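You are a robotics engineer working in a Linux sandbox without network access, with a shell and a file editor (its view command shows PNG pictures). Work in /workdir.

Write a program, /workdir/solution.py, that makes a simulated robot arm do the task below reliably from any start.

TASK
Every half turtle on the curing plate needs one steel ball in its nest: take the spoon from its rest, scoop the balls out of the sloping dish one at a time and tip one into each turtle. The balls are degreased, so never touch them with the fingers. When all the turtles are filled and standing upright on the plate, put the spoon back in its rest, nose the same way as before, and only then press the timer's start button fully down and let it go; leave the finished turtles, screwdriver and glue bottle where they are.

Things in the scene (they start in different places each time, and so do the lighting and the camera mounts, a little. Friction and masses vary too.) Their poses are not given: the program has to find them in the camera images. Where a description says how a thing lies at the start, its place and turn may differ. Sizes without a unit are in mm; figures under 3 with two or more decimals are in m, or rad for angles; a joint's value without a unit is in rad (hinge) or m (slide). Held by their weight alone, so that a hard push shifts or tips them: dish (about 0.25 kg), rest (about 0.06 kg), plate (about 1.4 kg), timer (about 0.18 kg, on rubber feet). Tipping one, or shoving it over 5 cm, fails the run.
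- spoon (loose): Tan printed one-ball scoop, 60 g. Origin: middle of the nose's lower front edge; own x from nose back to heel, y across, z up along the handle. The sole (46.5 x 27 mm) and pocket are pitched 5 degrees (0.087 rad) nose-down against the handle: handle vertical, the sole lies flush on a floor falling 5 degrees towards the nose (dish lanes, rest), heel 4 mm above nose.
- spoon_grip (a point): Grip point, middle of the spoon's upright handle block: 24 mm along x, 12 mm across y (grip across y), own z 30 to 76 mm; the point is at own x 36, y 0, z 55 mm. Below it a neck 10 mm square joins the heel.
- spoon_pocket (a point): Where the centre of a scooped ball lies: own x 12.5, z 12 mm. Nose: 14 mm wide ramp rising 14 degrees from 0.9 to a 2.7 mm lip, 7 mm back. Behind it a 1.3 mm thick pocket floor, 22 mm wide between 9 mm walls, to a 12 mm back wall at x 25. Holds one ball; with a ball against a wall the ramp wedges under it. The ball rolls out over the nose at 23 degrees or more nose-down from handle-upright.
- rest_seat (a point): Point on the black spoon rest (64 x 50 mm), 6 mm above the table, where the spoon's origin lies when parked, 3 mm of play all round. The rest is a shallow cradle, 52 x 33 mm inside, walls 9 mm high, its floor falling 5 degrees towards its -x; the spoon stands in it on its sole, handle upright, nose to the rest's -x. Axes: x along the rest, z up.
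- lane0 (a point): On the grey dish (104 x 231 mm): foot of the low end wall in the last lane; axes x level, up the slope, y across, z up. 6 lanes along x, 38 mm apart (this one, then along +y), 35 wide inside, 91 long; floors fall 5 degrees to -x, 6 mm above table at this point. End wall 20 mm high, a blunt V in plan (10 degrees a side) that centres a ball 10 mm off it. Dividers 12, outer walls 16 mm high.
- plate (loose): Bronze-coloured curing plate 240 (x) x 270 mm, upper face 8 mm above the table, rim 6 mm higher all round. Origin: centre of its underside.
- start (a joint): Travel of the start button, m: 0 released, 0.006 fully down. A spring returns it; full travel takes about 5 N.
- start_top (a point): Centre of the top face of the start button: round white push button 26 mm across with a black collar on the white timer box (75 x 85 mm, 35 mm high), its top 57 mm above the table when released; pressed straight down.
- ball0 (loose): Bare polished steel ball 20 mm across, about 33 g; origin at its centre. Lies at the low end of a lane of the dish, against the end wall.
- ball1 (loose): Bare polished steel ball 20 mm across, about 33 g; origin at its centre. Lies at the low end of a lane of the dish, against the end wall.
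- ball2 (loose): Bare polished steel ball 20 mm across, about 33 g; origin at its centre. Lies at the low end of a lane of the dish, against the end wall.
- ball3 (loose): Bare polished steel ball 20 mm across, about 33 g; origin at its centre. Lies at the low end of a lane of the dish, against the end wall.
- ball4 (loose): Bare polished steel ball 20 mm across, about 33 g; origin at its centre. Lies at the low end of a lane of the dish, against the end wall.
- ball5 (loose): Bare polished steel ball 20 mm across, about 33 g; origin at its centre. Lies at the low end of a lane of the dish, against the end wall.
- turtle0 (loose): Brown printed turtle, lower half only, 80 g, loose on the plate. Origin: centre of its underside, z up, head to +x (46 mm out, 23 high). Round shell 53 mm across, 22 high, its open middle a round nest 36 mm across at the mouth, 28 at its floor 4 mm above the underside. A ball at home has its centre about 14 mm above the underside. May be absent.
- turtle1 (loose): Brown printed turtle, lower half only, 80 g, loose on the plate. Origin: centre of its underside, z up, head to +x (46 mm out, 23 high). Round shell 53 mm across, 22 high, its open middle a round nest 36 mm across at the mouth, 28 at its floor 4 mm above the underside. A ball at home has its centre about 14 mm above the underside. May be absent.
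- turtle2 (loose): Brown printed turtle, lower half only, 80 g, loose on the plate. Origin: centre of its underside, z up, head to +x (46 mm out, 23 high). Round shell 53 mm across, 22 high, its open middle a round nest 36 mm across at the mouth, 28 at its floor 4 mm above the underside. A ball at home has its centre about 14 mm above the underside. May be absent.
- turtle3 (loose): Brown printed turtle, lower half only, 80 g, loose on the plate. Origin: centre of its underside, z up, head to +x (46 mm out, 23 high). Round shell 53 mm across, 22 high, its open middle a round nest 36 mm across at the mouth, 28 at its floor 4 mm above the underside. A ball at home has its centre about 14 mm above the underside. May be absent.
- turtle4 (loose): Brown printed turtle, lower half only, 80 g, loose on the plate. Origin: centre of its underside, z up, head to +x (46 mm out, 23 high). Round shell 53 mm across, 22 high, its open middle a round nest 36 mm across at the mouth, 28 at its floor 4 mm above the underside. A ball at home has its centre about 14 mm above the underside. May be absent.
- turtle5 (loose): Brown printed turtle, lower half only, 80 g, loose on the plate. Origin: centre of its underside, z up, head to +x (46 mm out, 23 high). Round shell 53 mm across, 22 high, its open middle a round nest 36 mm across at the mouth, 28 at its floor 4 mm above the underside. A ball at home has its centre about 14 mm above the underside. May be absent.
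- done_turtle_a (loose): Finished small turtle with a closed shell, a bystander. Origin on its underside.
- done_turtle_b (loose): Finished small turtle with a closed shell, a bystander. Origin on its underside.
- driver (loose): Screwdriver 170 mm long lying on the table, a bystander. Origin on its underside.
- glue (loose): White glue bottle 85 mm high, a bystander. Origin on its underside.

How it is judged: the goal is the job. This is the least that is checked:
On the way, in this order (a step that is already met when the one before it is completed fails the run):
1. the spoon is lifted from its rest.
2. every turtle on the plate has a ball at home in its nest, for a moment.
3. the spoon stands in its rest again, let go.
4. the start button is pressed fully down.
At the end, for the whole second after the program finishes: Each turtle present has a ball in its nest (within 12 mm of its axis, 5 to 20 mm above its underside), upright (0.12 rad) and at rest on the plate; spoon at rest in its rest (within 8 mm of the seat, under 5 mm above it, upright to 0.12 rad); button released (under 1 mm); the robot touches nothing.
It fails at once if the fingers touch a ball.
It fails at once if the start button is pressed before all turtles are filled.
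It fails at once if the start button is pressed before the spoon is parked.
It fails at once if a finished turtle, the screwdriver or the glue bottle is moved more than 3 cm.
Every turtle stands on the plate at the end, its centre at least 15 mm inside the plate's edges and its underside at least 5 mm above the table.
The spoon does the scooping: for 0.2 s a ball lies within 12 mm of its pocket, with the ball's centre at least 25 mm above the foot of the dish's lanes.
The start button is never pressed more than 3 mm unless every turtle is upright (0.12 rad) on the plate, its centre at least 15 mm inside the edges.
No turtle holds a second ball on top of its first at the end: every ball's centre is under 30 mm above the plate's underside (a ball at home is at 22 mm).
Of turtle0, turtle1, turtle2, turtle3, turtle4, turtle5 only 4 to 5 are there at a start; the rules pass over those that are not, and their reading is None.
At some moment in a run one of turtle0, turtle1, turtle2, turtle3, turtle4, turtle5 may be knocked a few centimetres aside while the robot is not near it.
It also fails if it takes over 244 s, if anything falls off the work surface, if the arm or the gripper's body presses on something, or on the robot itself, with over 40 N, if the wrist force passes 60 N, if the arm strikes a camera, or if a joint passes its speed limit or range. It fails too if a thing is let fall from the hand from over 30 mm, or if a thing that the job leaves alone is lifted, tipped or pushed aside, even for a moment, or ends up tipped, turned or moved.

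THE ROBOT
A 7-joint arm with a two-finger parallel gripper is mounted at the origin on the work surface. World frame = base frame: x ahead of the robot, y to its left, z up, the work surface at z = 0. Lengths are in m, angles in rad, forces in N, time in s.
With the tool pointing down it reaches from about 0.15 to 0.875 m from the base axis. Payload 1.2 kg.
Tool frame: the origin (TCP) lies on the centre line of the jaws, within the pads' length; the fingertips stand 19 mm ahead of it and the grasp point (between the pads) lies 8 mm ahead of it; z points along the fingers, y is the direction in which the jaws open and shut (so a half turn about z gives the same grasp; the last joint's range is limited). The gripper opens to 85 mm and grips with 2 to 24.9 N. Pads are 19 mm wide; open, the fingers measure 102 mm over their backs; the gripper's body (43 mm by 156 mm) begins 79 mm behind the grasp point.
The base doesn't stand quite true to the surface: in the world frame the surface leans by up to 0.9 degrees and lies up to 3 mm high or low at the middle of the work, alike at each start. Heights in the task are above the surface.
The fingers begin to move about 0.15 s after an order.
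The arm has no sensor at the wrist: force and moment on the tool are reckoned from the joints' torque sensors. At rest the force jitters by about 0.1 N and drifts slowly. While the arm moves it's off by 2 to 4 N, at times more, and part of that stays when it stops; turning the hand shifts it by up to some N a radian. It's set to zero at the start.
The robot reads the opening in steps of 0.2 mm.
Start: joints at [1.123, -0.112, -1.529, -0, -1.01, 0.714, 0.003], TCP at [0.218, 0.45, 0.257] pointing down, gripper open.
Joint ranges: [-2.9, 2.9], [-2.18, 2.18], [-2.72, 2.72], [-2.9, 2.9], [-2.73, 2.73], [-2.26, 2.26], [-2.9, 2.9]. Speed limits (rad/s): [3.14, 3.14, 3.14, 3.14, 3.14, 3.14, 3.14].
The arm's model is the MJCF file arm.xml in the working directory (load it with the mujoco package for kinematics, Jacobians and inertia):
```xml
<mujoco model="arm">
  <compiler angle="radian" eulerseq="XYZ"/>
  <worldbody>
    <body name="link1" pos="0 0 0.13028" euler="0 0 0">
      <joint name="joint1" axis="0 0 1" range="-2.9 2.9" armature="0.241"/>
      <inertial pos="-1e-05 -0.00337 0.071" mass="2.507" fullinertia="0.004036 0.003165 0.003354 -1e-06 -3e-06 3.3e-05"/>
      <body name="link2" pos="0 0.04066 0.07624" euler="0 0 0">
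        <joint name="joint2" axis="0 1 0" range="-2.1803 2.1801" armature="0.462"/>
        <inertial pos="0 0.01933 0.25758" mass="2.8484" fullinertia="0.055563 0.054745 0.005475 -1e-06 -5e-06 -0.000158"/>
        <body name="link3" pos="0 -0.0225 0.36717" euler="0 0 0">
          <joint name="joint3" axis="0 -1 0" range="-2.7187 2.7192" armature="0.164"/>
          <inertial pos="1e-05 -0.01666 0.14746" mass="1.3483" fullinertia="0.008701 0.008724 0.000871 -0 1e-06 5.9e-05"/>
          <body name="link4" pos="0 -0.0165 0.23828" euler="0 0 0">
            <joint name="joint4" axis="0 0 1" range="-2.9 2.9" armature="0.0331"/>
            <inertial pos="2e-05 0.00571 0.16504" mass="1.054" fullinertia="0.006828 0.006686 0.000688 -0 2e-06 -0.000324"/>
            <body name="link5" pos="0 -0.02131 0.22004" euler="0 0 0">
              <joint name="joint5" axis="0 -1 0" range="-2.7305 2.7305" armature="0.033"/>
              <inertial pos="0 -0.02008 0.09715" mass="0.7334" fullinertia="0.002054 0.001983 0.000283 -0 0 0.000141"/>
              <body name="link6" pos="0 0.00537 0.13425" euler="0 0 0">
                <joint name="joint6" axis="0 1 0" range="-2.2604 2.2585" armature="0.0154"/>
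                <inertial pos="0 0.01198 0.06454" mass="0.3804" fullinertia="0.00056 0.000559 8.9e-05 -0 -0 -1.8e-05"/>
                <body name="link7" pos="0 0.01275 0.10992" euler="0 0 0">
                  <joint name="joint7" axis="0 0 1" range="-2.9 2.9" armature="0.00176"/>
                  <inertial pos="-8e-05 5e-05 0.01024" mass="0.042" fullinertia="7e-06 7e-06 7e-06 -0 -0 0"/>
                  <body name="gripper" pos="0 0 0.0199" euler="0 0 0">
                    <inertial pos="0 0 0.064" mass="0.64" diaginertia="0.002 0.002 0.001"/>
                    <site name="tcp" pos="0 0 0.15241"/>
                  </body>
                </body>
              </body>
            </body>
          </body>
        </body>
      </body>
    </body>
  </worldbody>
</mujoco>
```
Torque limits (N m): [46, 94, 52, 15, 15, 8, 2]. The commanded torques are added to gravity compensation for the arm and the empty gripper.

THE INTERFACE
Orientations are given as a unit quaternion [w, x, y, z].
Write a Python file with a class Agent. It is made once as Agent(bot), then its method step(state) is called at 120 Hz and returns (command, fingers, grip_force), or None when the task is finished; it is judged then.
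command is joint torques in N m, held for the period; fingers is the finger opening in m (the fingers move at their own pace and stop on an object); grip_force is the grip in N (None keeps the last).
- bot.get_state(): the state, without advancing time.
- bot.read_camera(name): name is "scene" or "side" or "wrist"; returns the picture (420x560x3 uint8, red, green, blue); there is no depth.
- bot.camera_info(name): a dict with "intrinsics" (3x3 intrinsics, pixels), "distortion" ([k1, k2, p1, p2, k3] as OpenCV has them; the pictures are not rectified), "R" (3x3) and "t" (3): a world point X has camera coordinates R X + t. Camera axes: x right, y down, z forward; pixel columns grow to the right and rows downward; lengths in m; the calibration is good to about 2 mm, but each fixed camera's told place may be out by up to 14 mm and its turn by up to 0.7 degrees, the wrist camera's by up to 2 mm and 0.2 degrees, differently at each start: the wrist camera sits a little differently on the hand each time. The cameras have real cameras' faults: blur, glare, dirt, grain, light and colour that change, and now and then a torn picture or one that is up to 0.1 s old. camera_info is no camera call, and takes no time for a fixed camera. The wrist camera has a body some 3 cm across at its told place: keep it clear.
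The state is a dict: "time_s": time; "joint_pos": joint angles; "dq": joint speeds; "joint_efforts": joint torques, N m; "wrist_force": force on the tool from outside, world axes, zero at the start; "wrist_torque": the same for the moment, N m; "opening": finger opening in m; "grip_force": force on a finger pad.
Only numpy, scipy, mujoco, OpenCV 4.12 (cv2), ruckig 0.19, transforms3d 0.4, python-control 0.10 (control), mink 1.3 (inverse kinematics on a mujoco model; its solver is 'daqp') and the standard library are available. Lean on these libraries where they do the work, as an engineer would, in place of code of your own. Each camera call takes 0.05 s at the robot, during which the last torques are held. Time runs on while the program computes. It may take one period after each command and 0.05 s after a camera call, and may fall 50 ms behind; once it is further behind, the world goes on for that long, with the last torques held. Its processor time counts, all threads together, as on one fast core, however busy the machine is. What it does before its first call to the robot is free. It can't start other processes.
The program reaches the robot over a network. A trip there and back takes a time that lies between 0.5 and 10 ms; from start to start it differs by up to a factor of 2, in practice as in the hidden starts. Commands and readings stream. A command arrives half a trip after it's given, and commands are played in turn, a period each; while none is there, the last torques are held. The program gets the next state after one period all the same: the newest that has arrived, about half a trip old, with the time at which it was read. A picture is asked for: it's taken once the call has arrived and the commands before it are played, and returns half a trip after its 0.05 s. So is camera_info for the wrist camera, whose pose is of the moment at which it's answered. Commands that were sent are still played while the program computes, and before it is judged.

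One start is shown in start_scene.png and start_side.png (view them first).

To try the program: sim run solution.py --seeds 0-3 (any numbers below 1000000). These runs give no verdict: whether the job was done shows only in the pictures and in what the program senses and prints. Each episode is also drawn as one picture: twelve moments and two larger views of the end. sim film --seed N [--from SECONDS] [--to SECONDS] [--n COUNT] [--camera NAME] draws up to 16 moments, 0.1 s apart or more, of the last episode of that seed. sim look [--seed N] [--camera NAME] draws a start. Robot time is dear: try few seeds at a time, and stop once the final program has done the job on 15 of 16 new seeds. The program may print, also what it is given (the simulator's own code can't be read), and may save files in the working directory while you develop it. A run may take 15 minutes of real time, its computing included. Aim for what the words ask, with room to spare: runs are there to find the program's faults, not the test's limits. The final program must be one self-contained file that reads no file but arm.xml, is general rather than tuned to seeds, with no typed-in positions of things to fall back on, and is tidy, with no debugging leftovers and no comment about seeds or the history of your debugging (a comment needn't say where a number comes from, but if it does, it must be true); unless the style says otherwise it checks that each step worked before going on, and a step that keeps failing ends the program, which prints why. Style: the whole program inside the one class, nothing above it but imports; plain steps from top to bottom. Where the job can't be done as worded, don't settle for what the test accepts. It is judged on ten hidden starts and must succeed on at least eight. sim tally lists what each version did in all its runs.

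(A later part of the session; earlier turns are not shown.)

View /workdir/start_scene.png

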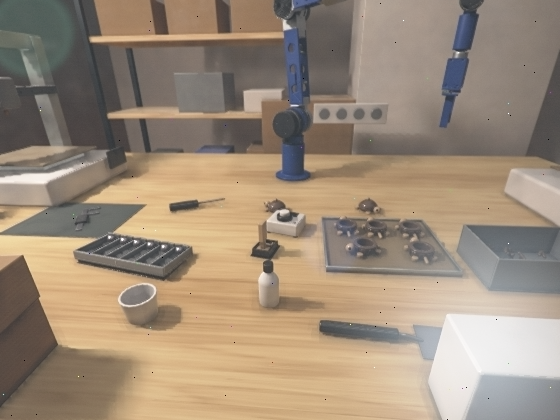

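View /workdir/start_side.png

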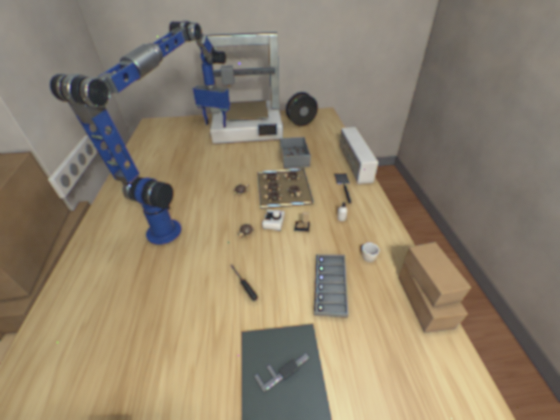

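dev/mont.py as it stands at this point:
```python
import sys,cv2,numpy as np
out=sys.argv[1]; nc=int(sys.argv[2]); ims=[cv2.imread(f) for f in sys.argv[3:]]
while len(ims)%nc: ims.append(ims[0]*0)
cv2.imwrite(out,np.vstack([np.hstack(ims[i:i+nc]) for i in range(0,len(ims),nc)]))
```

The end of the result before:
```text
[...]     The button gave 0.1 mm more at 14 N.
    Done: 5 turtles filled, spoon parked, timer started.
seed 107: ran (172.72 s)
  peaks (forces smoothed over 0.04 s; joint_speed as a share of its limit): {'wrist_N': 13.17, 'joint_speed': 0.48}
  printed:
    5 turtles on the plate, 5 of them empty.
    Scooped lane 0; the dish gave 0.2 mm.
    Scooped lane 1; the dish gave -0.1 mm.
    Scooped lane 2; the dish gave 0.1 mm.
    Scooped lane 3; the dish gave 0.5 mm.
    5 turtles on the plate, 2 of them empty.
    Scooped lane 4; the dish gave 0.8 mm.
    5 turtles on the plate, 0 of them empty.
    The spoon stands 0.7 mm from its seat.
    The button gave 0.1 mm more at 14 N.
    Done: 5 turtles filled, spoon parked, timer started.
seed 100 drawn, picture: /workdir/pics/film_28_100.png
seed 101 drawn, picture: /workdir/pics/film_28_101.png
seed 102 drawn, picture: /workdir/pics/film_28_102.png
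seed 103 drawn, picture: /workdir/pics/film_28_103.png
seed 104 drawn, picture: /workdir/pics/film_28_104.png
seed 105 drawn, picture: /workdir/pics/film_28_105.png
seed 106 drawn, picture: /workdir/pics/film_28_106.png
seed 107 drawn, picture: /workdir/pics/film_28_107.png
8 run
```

```bash
cd /workdir; sim run solution.py --seeds 108-115 | tee dev/out2.txt
```

```text
seed 108: ran (172.05 s)
  peaks (forces smoothed over 0.04 s; joint_speed as a share of its limit): {'wrist_N': 13.2, 'joint_speed': 0.3}
  printed:
    5 turtles on the plate, 5 of them empty.
    Scooped lane 0; the dish gave 1.6 mm.
    Scooped lane 1; the dish gave 0.1 mm.
    Scooped lane 2; the dish gave 0.2 mm.
    5 turtles on the plate, 3 of them empty.
    Scooped lane 3; the dish gave 0.0 mm.
    Scooped lane 4; the dish gave 0.0 mm.
    5 turtles on the plate, 0 of them empty.
    The spoon stands 0.7 mm from its seat.
    The button gave 0.1 mm more at 14 N.
    Done: 5 turtles filled, spoon parked, timer started.
seed 109: ran (167.39 s)
  peaks (forces smoothed over 0.04 s; joint_speed as a share of its limit): {'wrist_N': 15.93, 'joint_speed': 0.47}
  printed:
    5 turtles on the plate, 5 of them empty.
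    Scooped lane 0; the dish gave 1.7 mm.
    Scooped lane 1; the dish gave -0.1 mm.
    Scooped lane 2; the dish gave 0.1 mm.
    Scooped lane 3; the dish gave 0.1 mm.
    Scooped lane 4; the dish gave -0.3 mm.
    5 turtles on the plate, 0 of them empty.
    The spoon stands 2.3 mm from its seat.
    The button gave 0.1 mm more at 14 N.
    Done: 5 turtles filled, spoon parked, timer started.
seed 110: ran (170.2 s)
  peaks (forces smoothed over 0.04 s; joint_speed as a share of its limit): {'wrist_N': 15.93, 'joint_speed': 0.36}
  printed:
    5 turtles on the plate, 5 of them empty.
    Scooped lane 0; the dish gave 0.5 mm.
    Scooped lane 1; the dish gave 1.2 mm.
    Scooped lane 2; the dish gave 0.0 mm.
    Scooped lane 3; the dish gave -0.0 mm.
    Scooped lane 4; the dish gave 0.4 mm.
    5 turtles on the plate, 0 of them empty.
    The spoon stands 0.6 mm from its seat.
    The button gave 0.1 mm more at 14 N.
    Done: 5 turtles filled, spoon parked, timer started.
seed 111: ran (142.79 s)
  peaks (forces smoothed over 0.04 s; joint_speed as a share of its limit): {'wrist_N': 14.33, 'joint_speed': 0.45}
  printed:
    4 turtles on the plate, 4 of them empty.
    Scooped lane 0; the dish gave -0.3 mm.
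    Scooped lane 1; the dish gave -0.1 mm.
    Scooped lane 2; the dish gave 0.1 mm.
    Scooped lane 3; the dish gave 0.6 mm.
    4 turtles on the plate, 0 of them empty.
    The spoon stands 1.2 mm from its seat.
    The button gave 0.1 mm more at 14 N.
    Done: 4 turtles filled, spoon parked, timer started.
seed 112: ran (165.09 s)
  peaks (forces smoothed over 0.04 s; joint_speed as a share of its limit): {'wrist_N': 15.33, 'joint_speed': 0.46}
  printed:
    5 turtles on the plate, 5 of them empty.
    Scooped lane 0; the dish gave 0.1 mm.
    Scooped lane 1; the dish gave 0.3 mm.
    Scooped lane 2; the dish gave 0.4 mm.
    Scooped lane 3; the dish gave 0.5 mm.
    Scooped lane 4; the dish gave 0.8 mm.
    5 turtles on the plate, 0 of them empty.
    The spoon stands 1.2 mm from its seat.
    The button gave 0.1 mm more at 14 N.
    Done: 5 turtles filled, spoon parked, timer started.
seed 113: ran (147.77 s)
  peaks (forces smoothed over 0.04 s; joint_speed as a share of its limit): {'wrist_N': 13.51, 'joint_speed': 0.55}
  printed:
    4 turtles on the plate, 4 of them empty.
    Scooped lane 0; the dish gave 0.9 mm.
    Scooped lane 1; the dish gave 0.6 mm.
    Scooped lane 2; the dish gave 0.9 mm.
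    Scooped lane 3; the dish gave 0.8 mm.
    4 turtles on the plate, 0 of them empty.
    The spoon stands 0.9 mm from its seat.
    The button gave 0.1 mm more at 14 N.
    Done: 4 turtles filled, spoon parked, timer started.
seed 114: ran (150.79 s)
  peaks (forces smoothed over 0.04 s; joint_speed as a share of its limit): {'wrist_N': 16.37, 'joint_speed': 0.33}
  printed:
    4 turtles on the plate, 4 of them empty.
    Scooped lane 0; the dish gave 0.3 mm.
    Scooped lane 1; the dish gave 0.6 mm.
    Scooped lane 2; the dish gave 2.7 mm.
    Scooped lane 3; the dish gave -0.1 mm.
    4 turtles on the plate, 0 of them empty.
    The spoon stands 0.6 mm from its seat.
    The button gave 0.1 mm more at 14 N.
    Done: 4 turtles filled, spoon parked, timer started.
seed 115: ran (156.14 s)
  peaks (forces smoothed over 0.04 s; joint_speed as a share of its limit): {'wrist_N': 12.97, 'joint_speed': 0.3}
  printed:
    4 turtles on the plate, 4 of them empty.
    Scooped lane 0; the dish gave 0.9 mm.
    Scooped lane 1; the dish gave 0.6 mm.
    Scooped lane 2; the dish gave 0.4 mm.
    Scooped lane 3; the dish gave 0.3 mm.
    4 turtles on the plate, 1 of them empty.
    4 turtles on the plate, 0 of them empty.
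    The spoon stands 0.4 mm from its seat.
    The button gave 0.1 mm more at 14 N.
    Done: 4 turtles filled, spoon parked, timer started.
seed 108 drawn, picture: /workdir/pics/film_36_108.png
seed 109 drawn, picture: /workdir/pics/film_36_109.png
seed 110 drawn, picture: /workdir/pics/film_36_110.png
seed 111 drawn, picture: /workdir/pics/film_36_111.png
seed 112 drawn, picture: /workdir/pics/film_36_112.png
seed 113 drawn, picture: /workdir/pics/film_36_113.png
seed 114 drawn, picture: /workdir/pics/film_36_114.png
seed 115 drawn, picture: /workdir/pics/film_36_115.png
8 run
```

```bash
cd /workdir; i=100; F=""; for T in 166.7 160.9 151.6 151.0 147.4 173.6 180.2 172.7 172.0 167.4 170.2 142.8 165.1 147.8 150.8 156.1; do a=$(python -c "print($T-24.5)"); b=$(python -c "print($T-21)"); F="$F $(sim film --seed $i --from $a --to $b --n 4 --camera wrist | sed 's/picture: //')"; i=$((i+1)); done; python dev/mont.py dev/a.png 2 $F
python - <<'E'
import cv2,glob,numpy as np
ims=[]
for s in range(100,116):
    im=cv2.imread(glob.glob(f'/workdir/pics/film_*_{s}.png')[0]); ims.append(cv2.resize(im[675+130:675+360,600+200:600+440],None,fx=2,fy=2,interpolation=cv2.INTER_CUBIC))
cv2.imwrite('/workdir/dev/b.png',np.vstack([np.hstack(ims[i:i+4]) for i in range(0,16,4)]))
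E
sim tally
```

View /workdir/dev/a.png

View /workdir/dev/b.png

```text
version 1, dev/p0.py: 1 runs, on seeds 0; peak wrist force 1 N, highest fall 0 mm, largest shift of a thing to be left alone 0 mm
version 2, dev/p1.py: 1 runs, on seeds 0; peak wrist force 26 N, highest fall 0 mm, largest shift of a thing to be left alone 0 mm
version 3, dev/p1.py: 1 runs, on seeds 0; peak wrist force 11 N, highest fall 0 mm, largest shift of a thing to be left alone 0 mm
version 4, dev/p1.py: 1 runs, on seeds 0; peak wrist force 2 N, highest fall 0 mm, largest shift of a thing to be left alone 0 mm
version 5, dev/p2.py: 6 runs, on seeds 1-6; peak wrist force 1 N, highest fall 0 mm, largest shift of a thing to be left alone 0 mm
version 6, dev/devrun.py: 1 runs, on seeds 3; peak wrist force 12 N, highest fall 13 mm, largest shift of a thing to be left alone 9 mm
version 7, dev/devrun.py: 3 runs, on seeds 1-2,6; peak wrist force 15 N, highest fall 13 mm, largest shift of a thing to be left alone 12 mm
version 8, dev/devrun.py: 3 runs, on seeds 2,6-7; peak wrist force 14 N, highest fall 14 mm, largest shift of a thing to be left alone 4 mm
version 9, dev/devrun.py: 3 runs, on seeds 0,5,8; peak wrist force 12 N, highest fall 12 mm, largest shift of a thing to be left alone 2 mm
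version 10, solution.py as it stands: 16 runs, on seeds 100-115; peak wrist force 17 N, highest fall 16 mm, largest shift of a thing to be left alone 4 mm
```

```text
read_image /workdir/dev/a.png failed: ret.returncode=1, ret.stderr=b'convert: the picture is 2400x7200 pixels; each side may be at most 4096\n'
```

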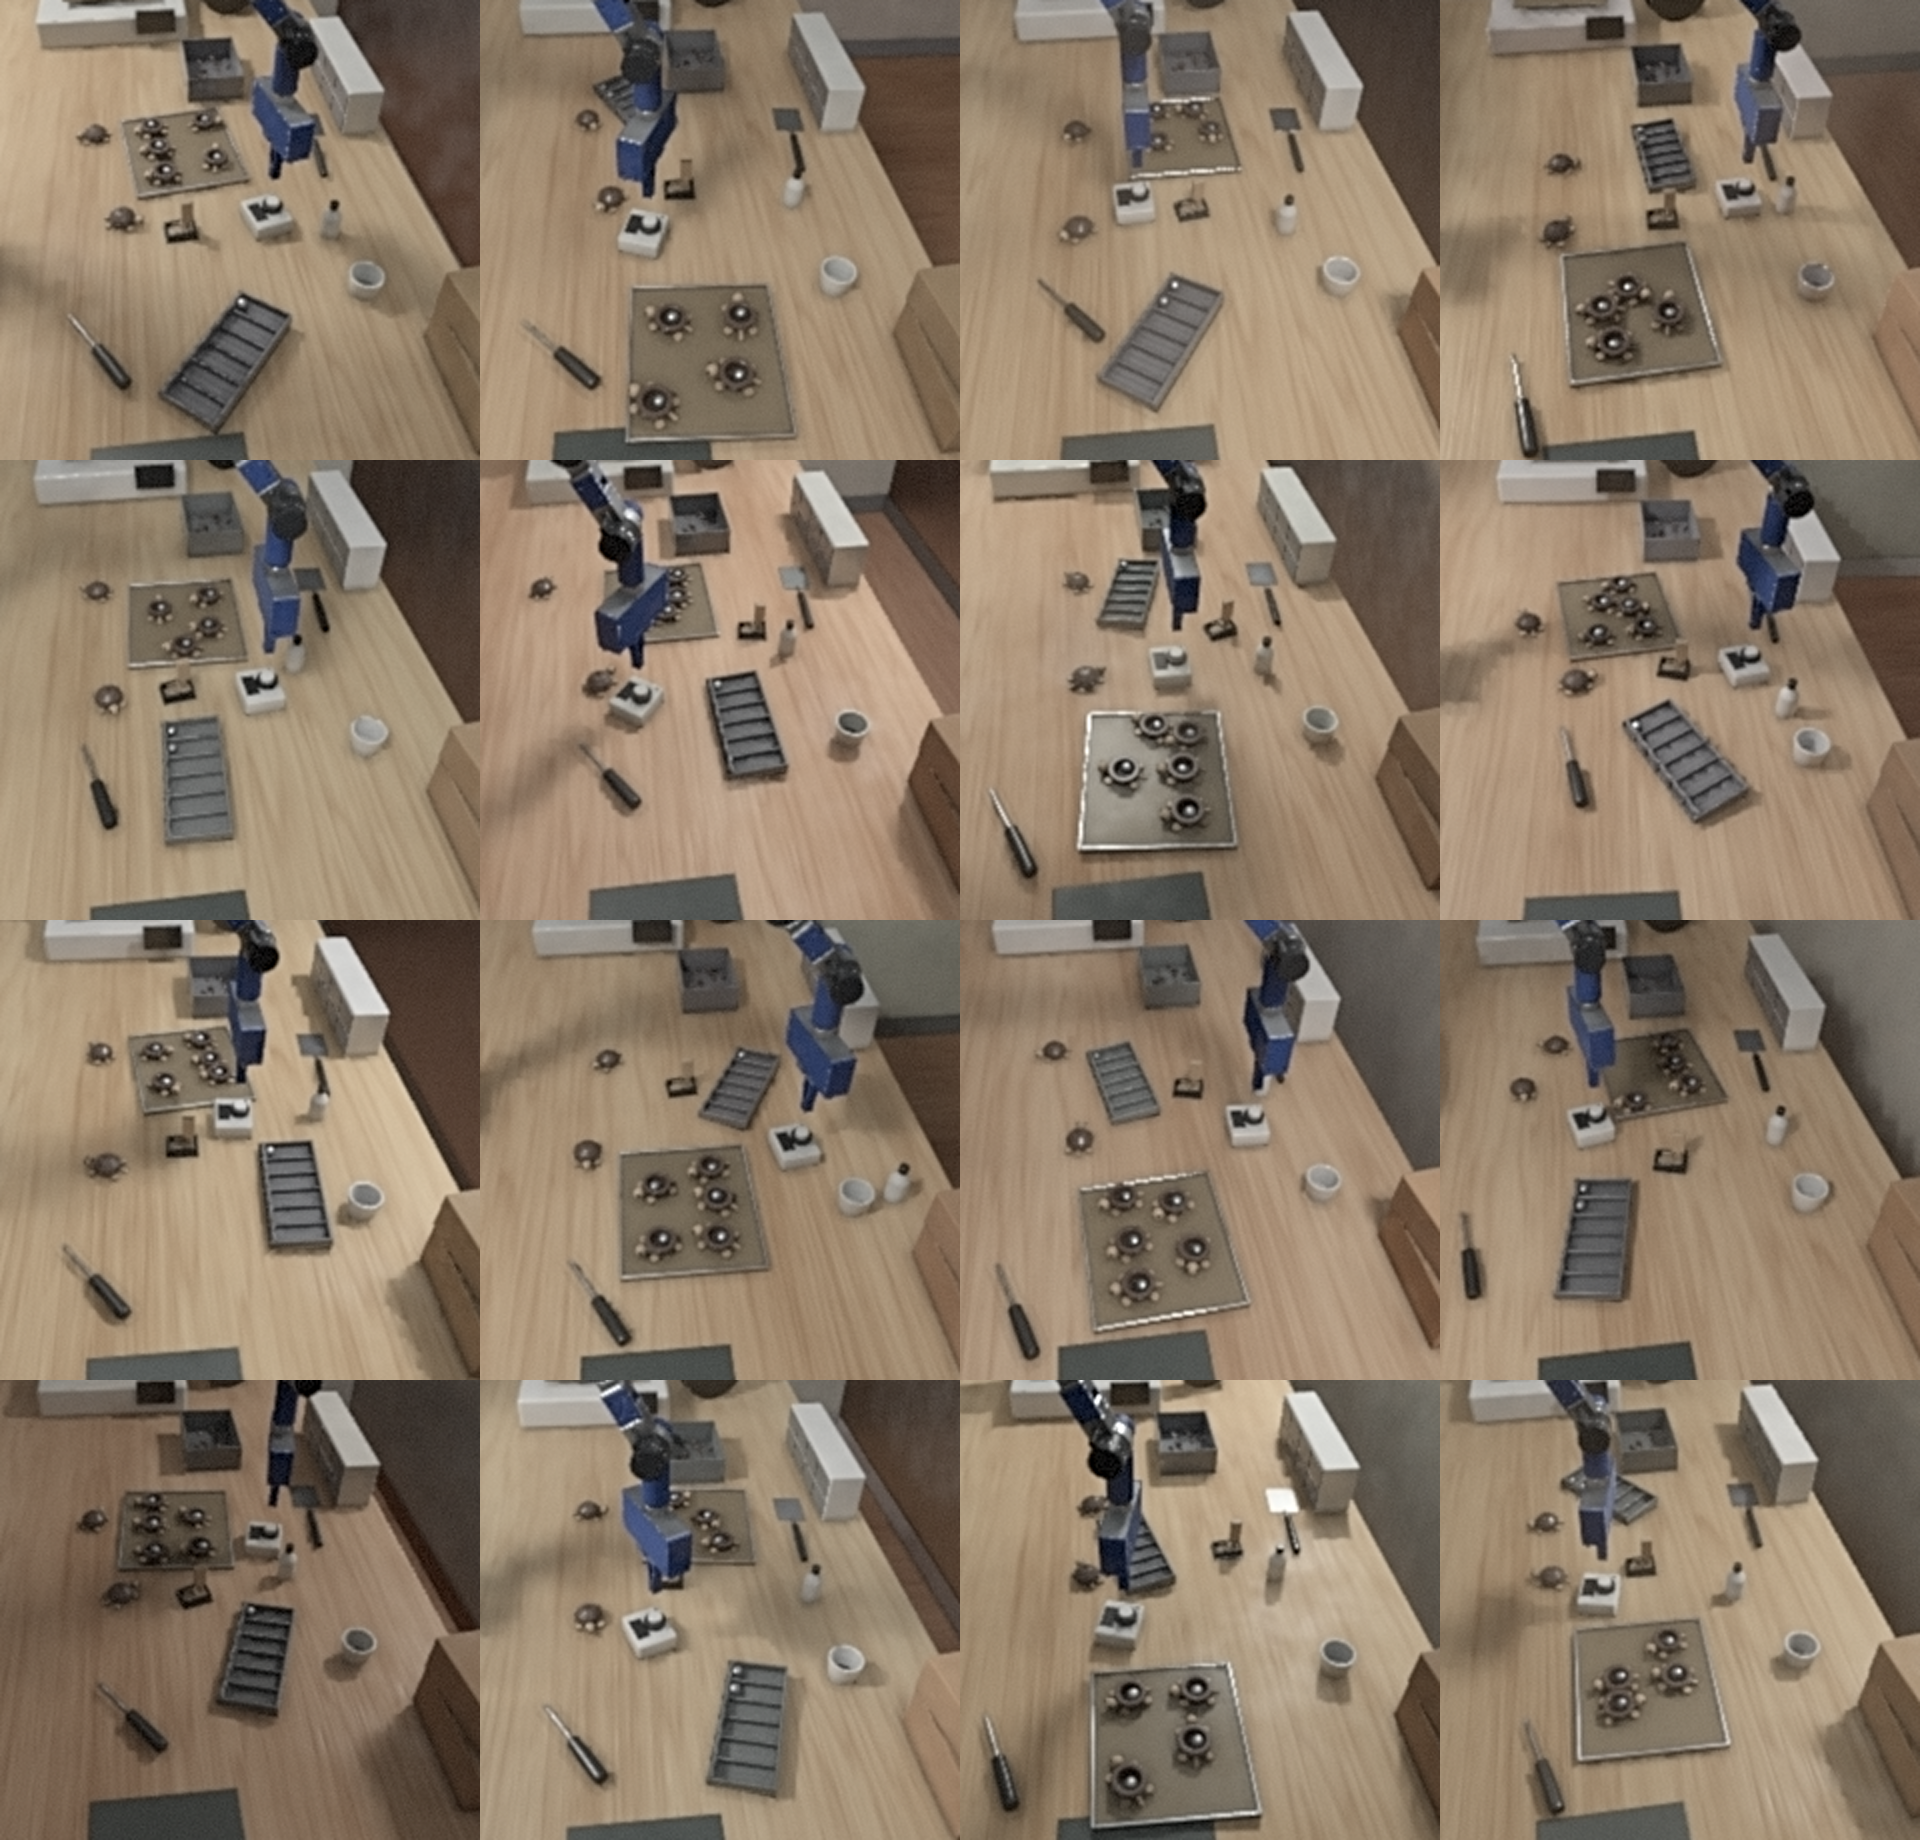

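```bash
cd /workdir; python - <<'E'
import cv2,numpy as np
a=cv2.imread('dev/a.png'); o=[]
for i in range(16):
    t=a[900*(i//2):900*(i//2+1),1200*(i%2):1200*(i%2+1)]
    o.append(cv2.resize(t,(720,540),interpolation=cv2.INTER_AREA))
for n,f in enumerate(('dev/b.png','dev/c.png')):
    p=o[8*n:8*n+8]+[o[0]*0]; cv2.imwrite(f,np.vstack([np.hstack(p[i:i+3]) for i in (0,3,6)]))
E
grep -n -i "seed\|debug\|note(" solution.py; wc -l solution.py
```

View /workdir/dev/b.png

View /workdir/dev/c.png

```text
662 solution.py
```

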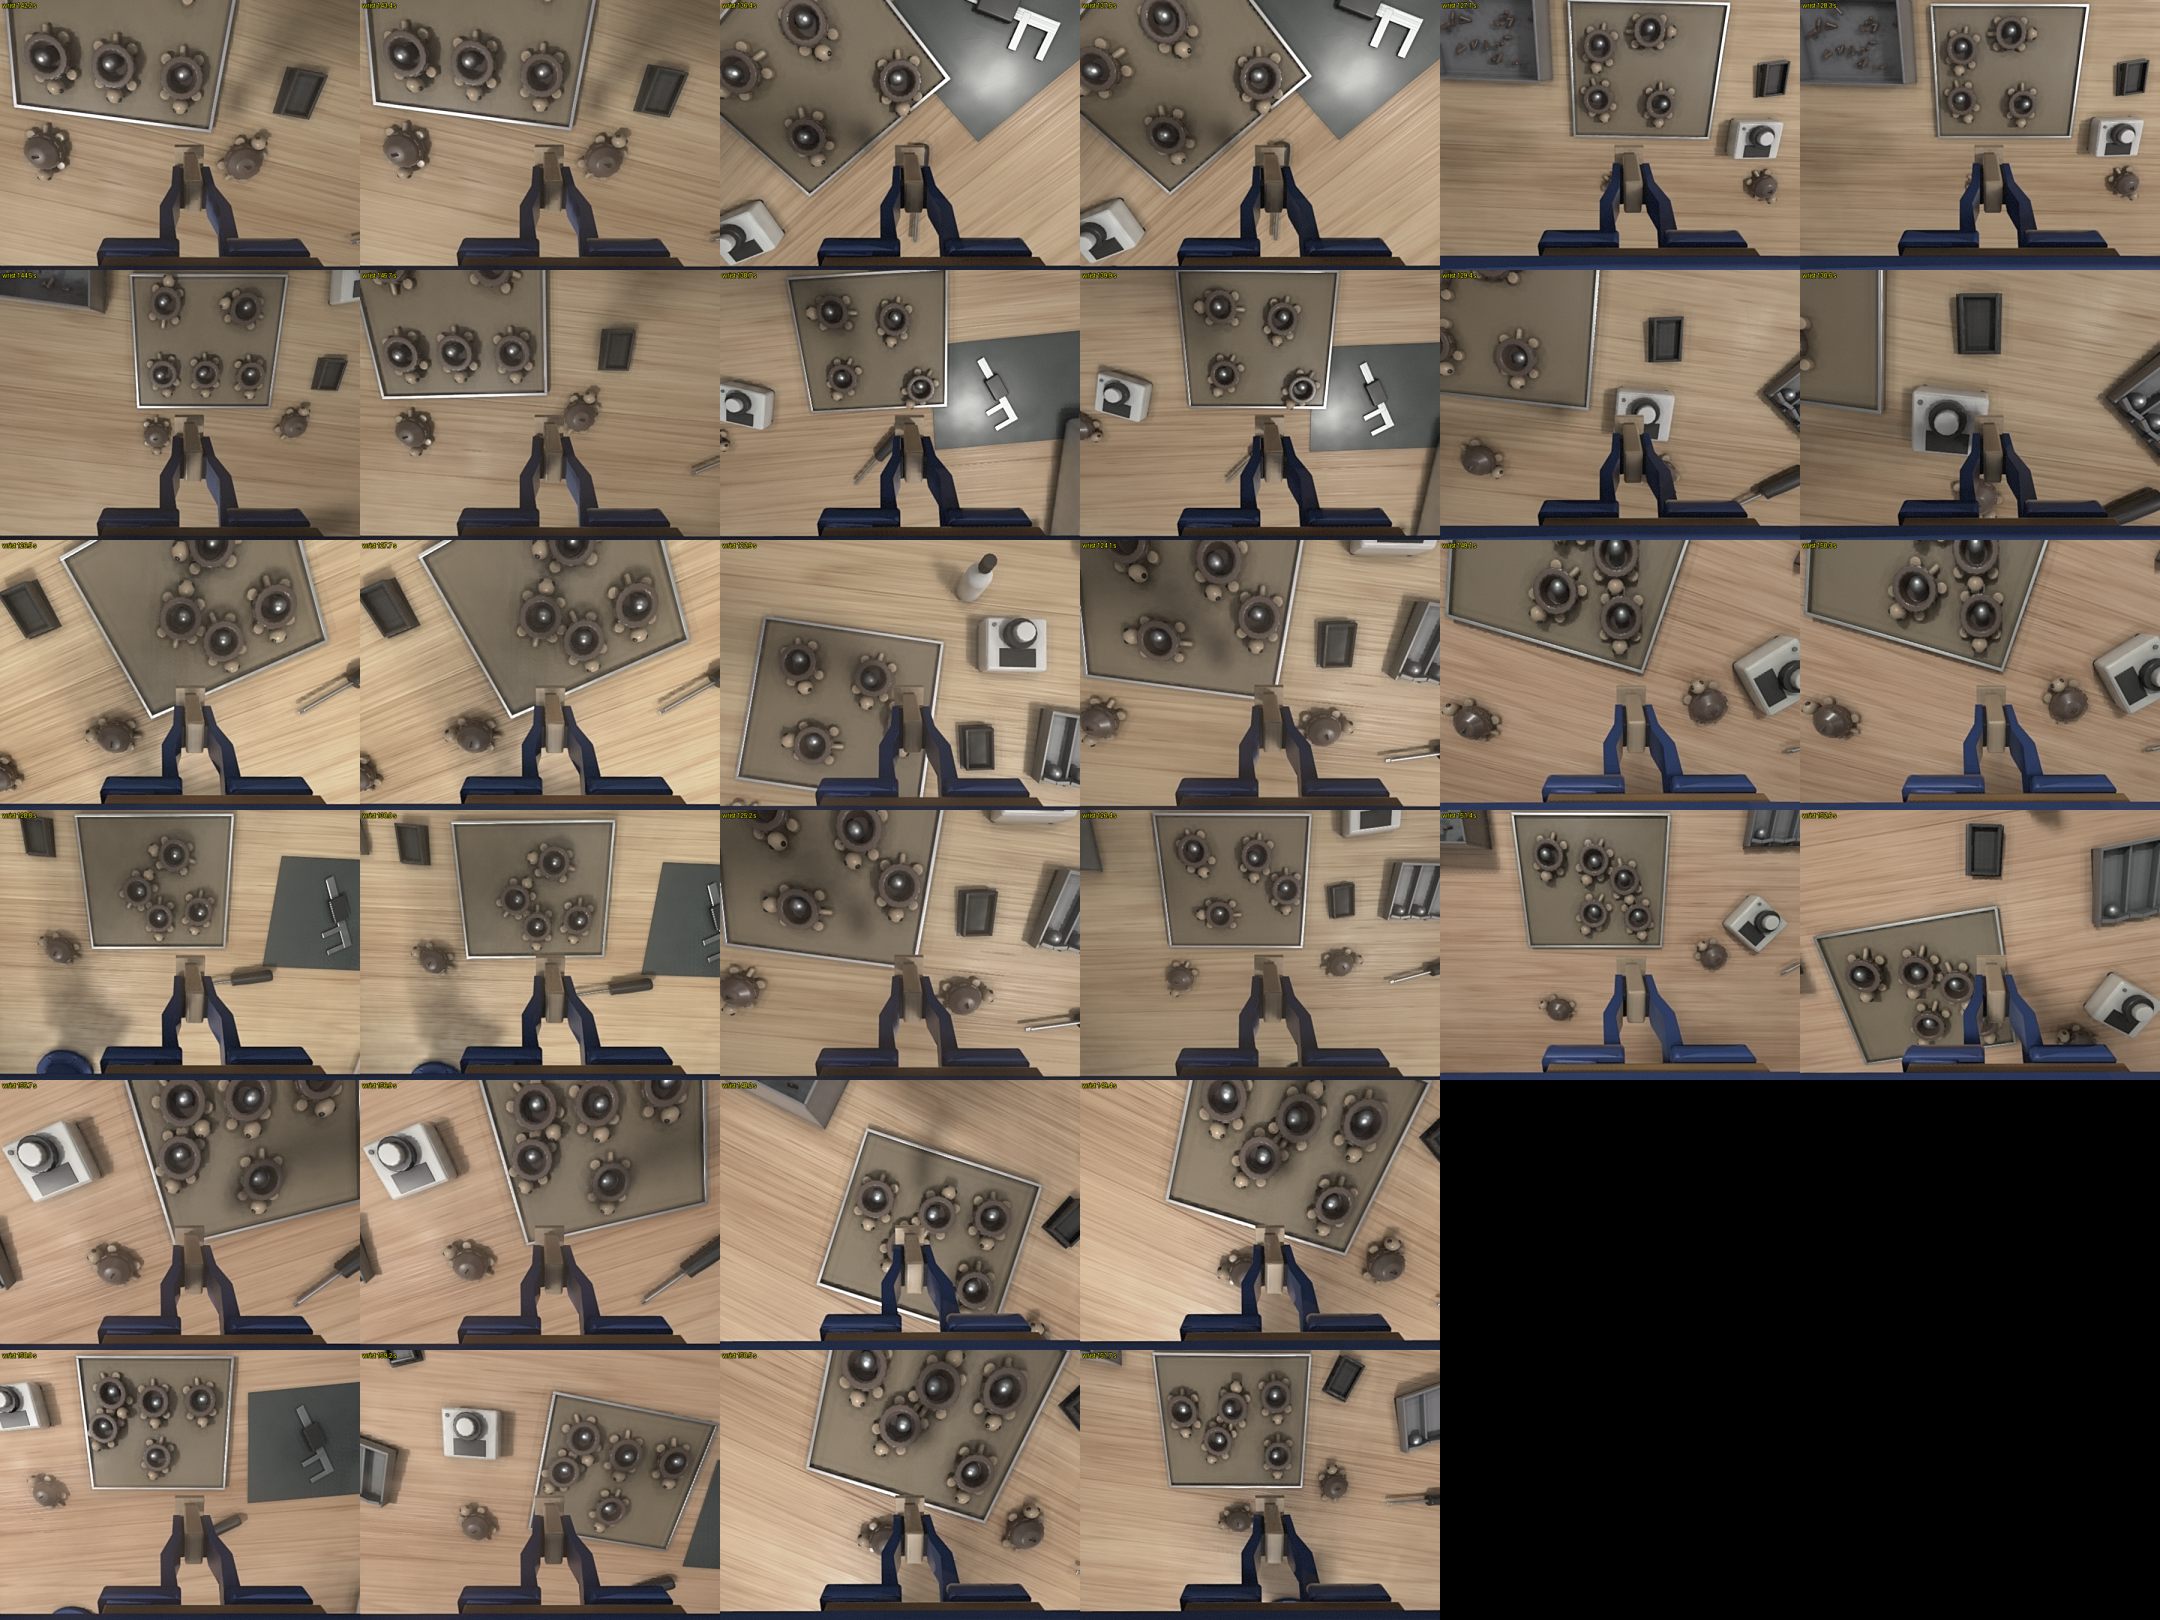

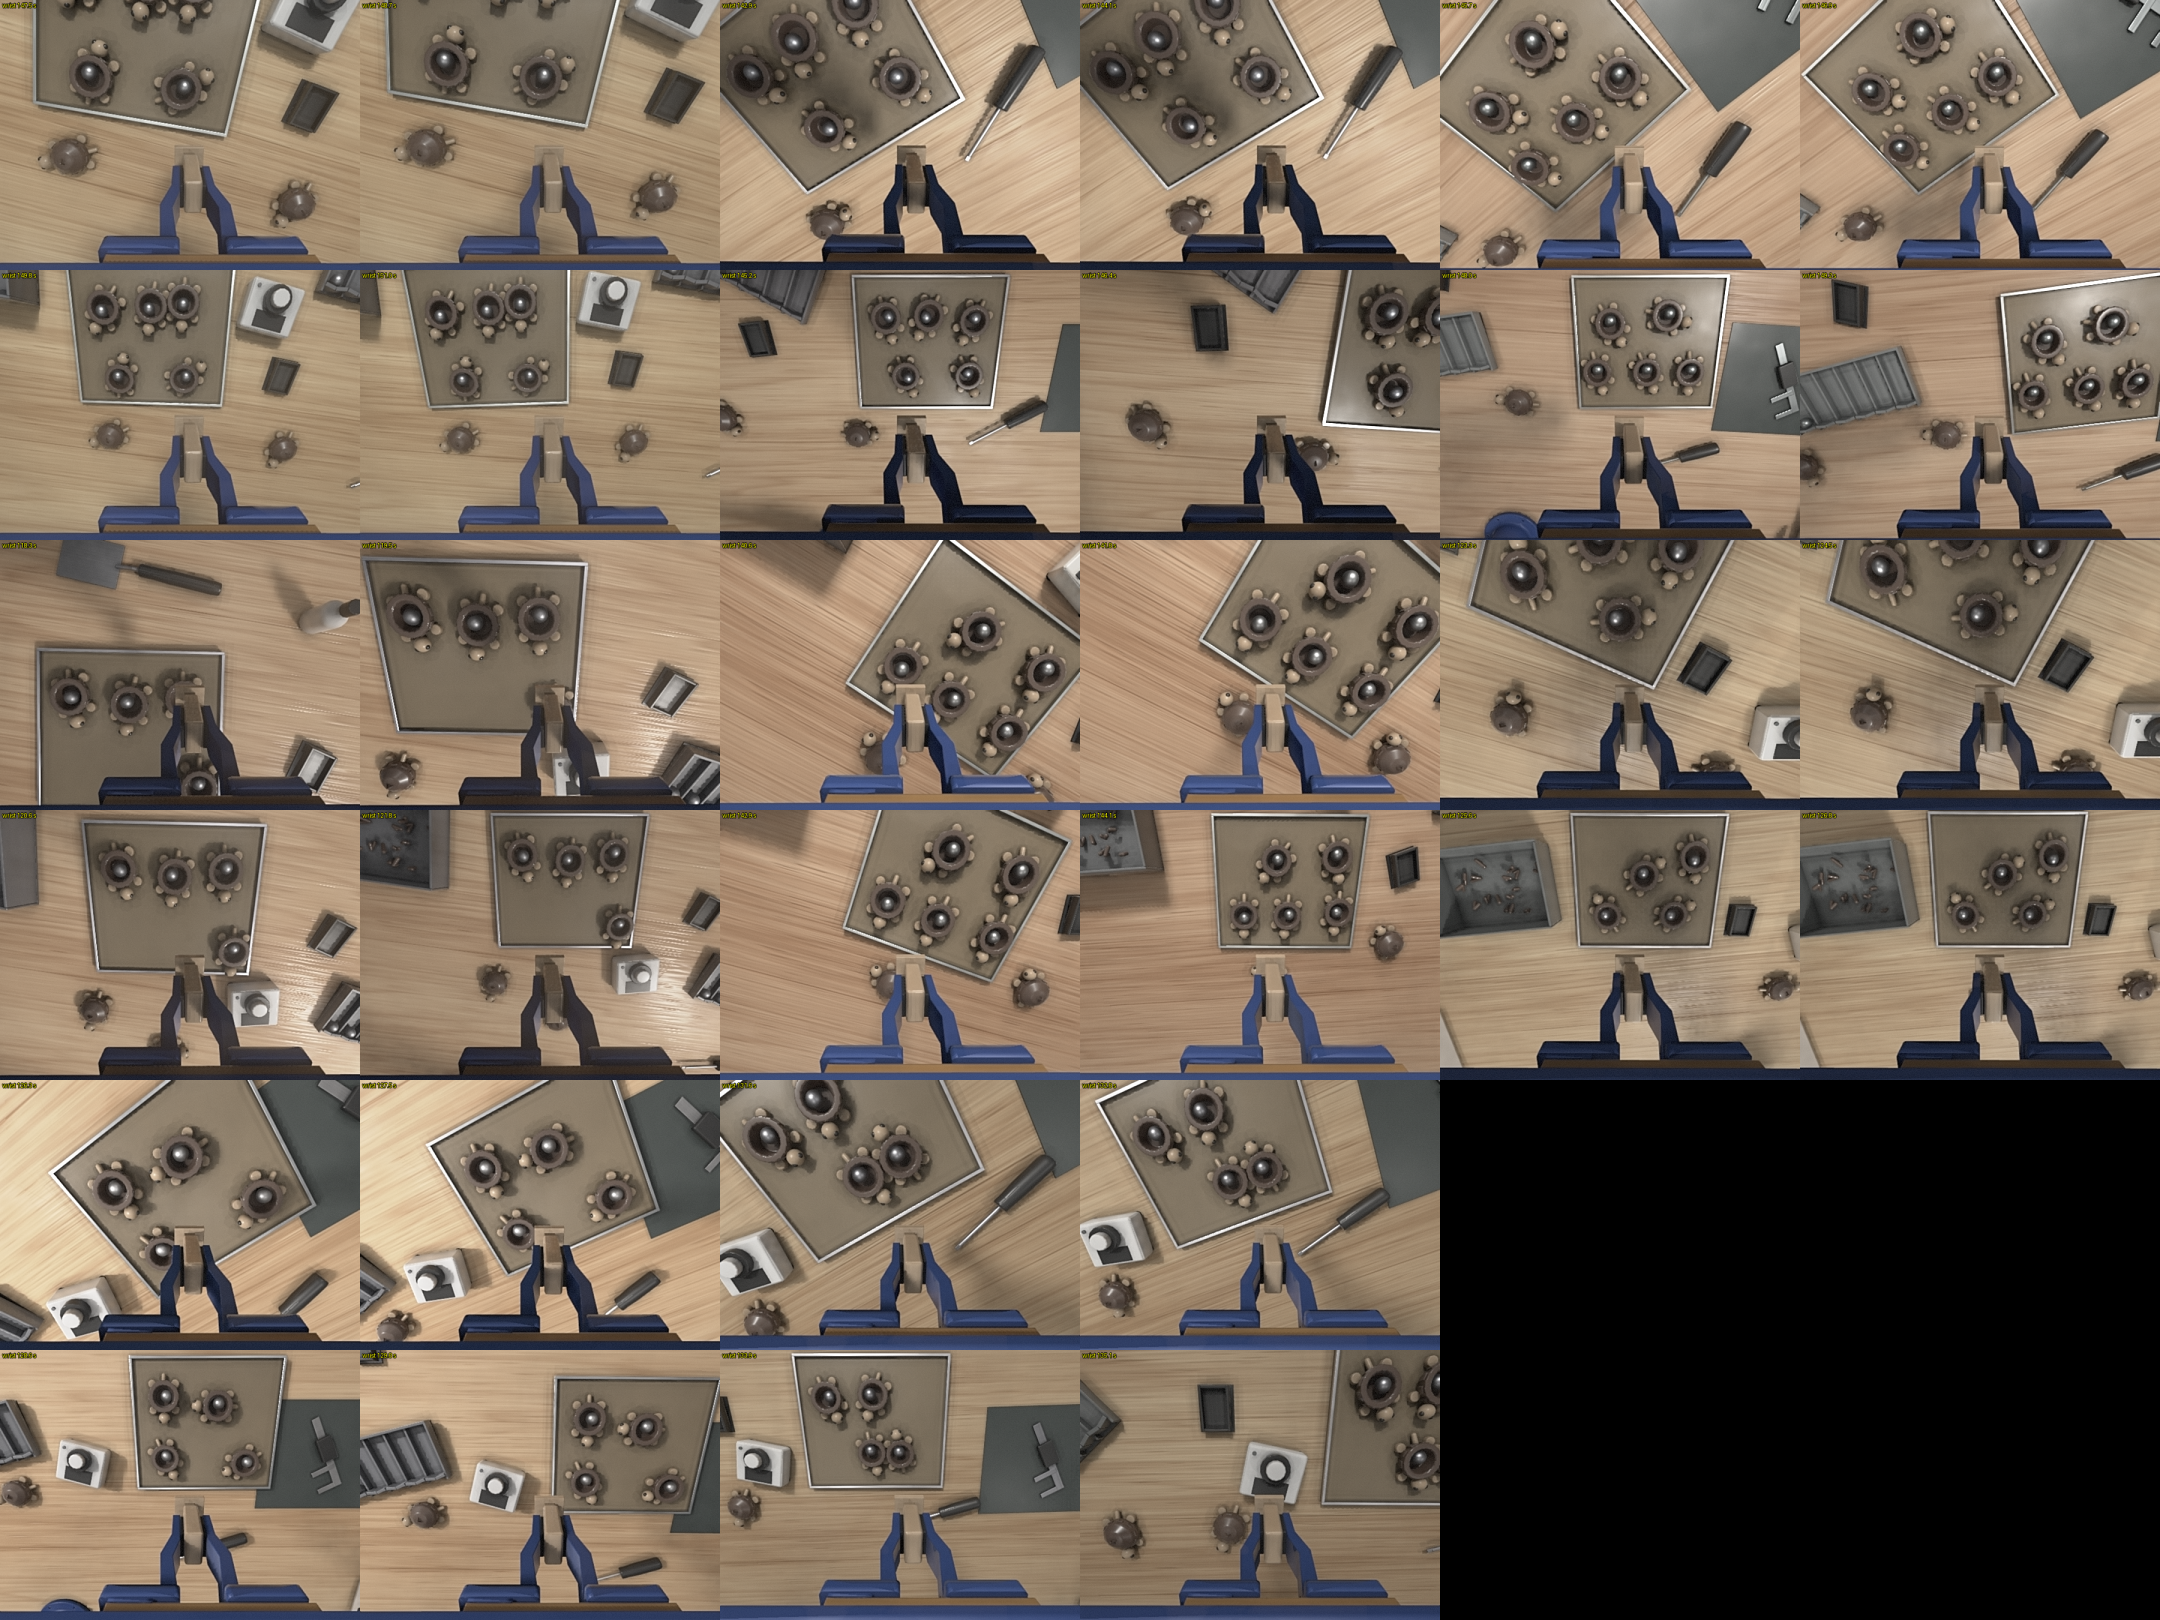

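```bash
cd /workdir; python - <<'E'
import cv2,numpy as np
a=cv2.imread('dev/a.png')
def T(i): return a[900*(i//2):900*(i//2+1),1200*(i%2):1200*(i%2+1)]
def c(i,x,y): return cv2.resize(T(i)[y-70:y+70,x-80:x+80],None,fx=4,fy=4,interpolation=cv2.INTER_CUBIC)
cv2.imwrite('dev/b.png',np.vstack([np.hstack([c(6,305,130),c(6,175,575),c(6,940,650)]),np.hstack([c(1,305,135),c(1,335,640),c(11,385,680)])]))
E
sim film --seed 106 --from 179 --to 180 --n 1 --camera scene
```

View /workdir/dev/b.png

```text
picture: /workdir/pics/part_20_106.png
```

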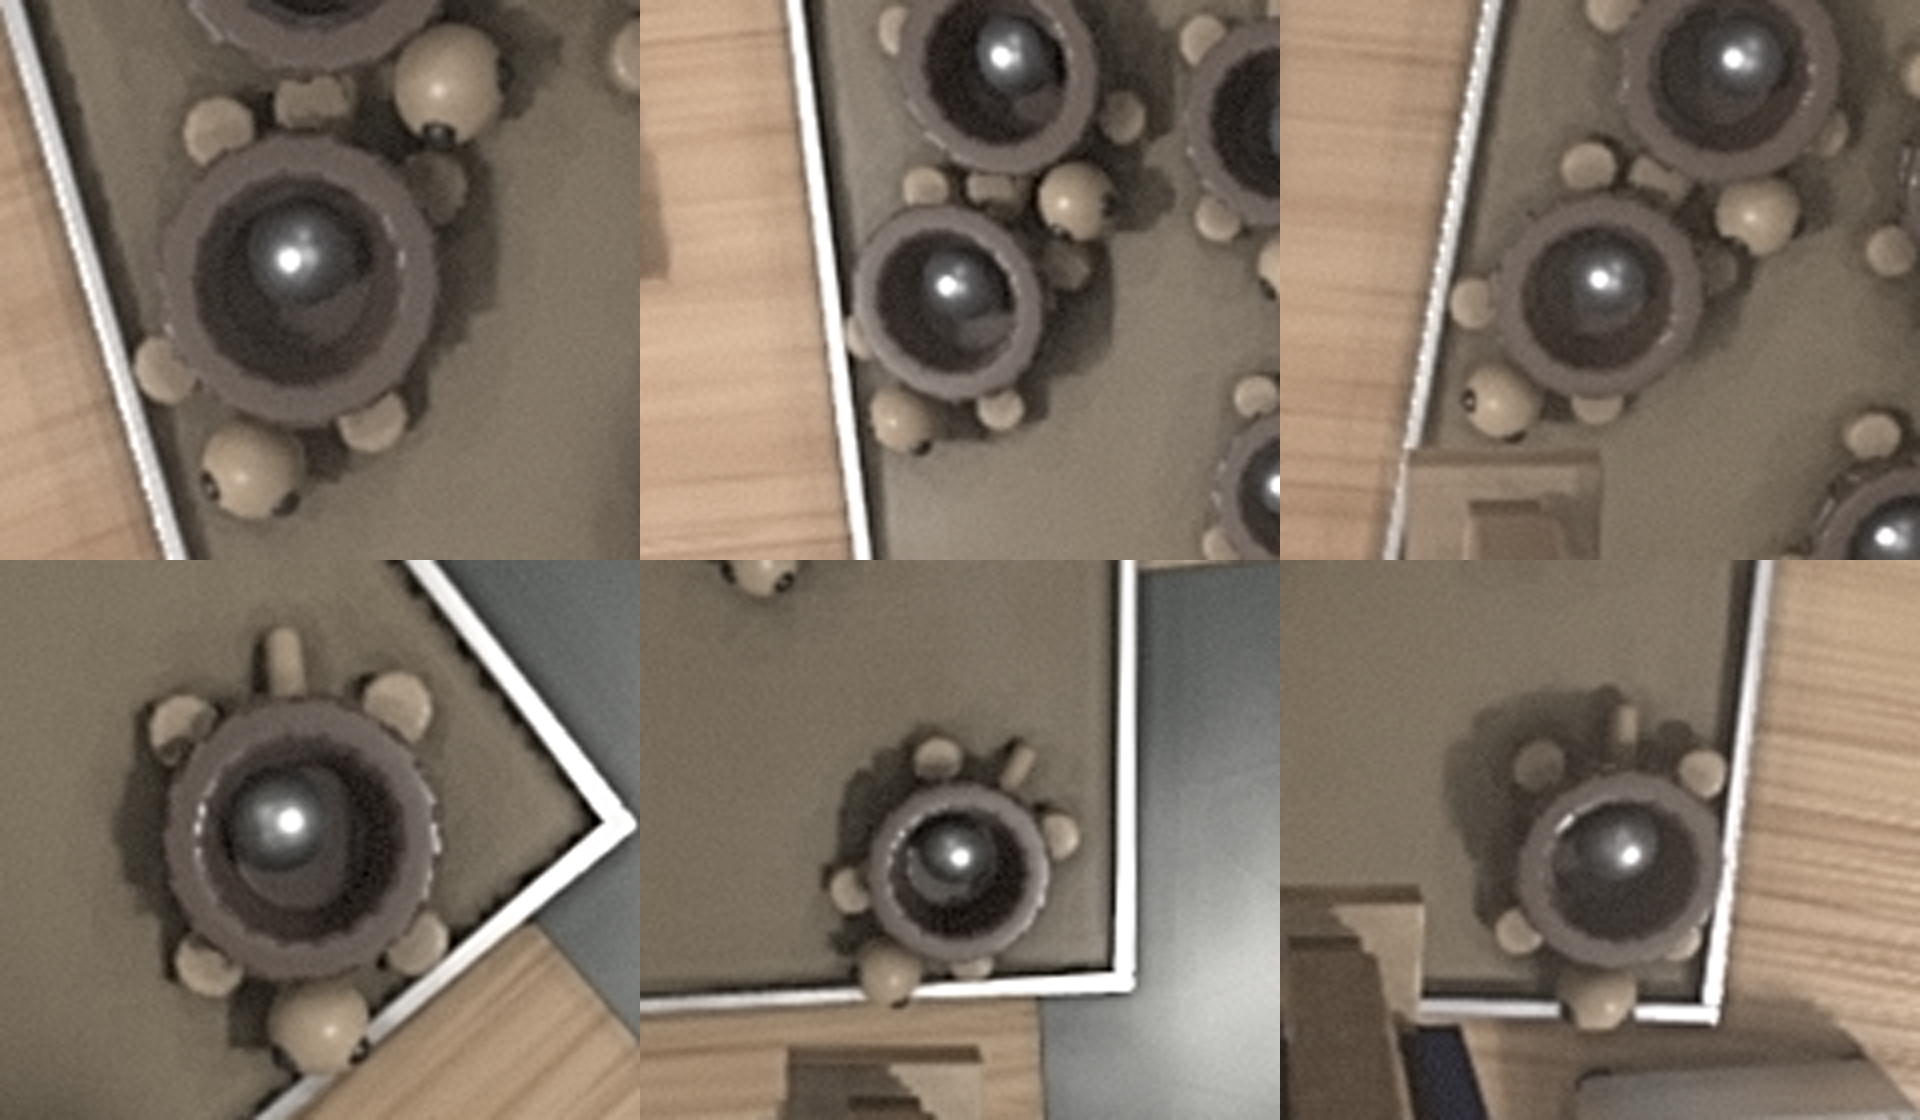

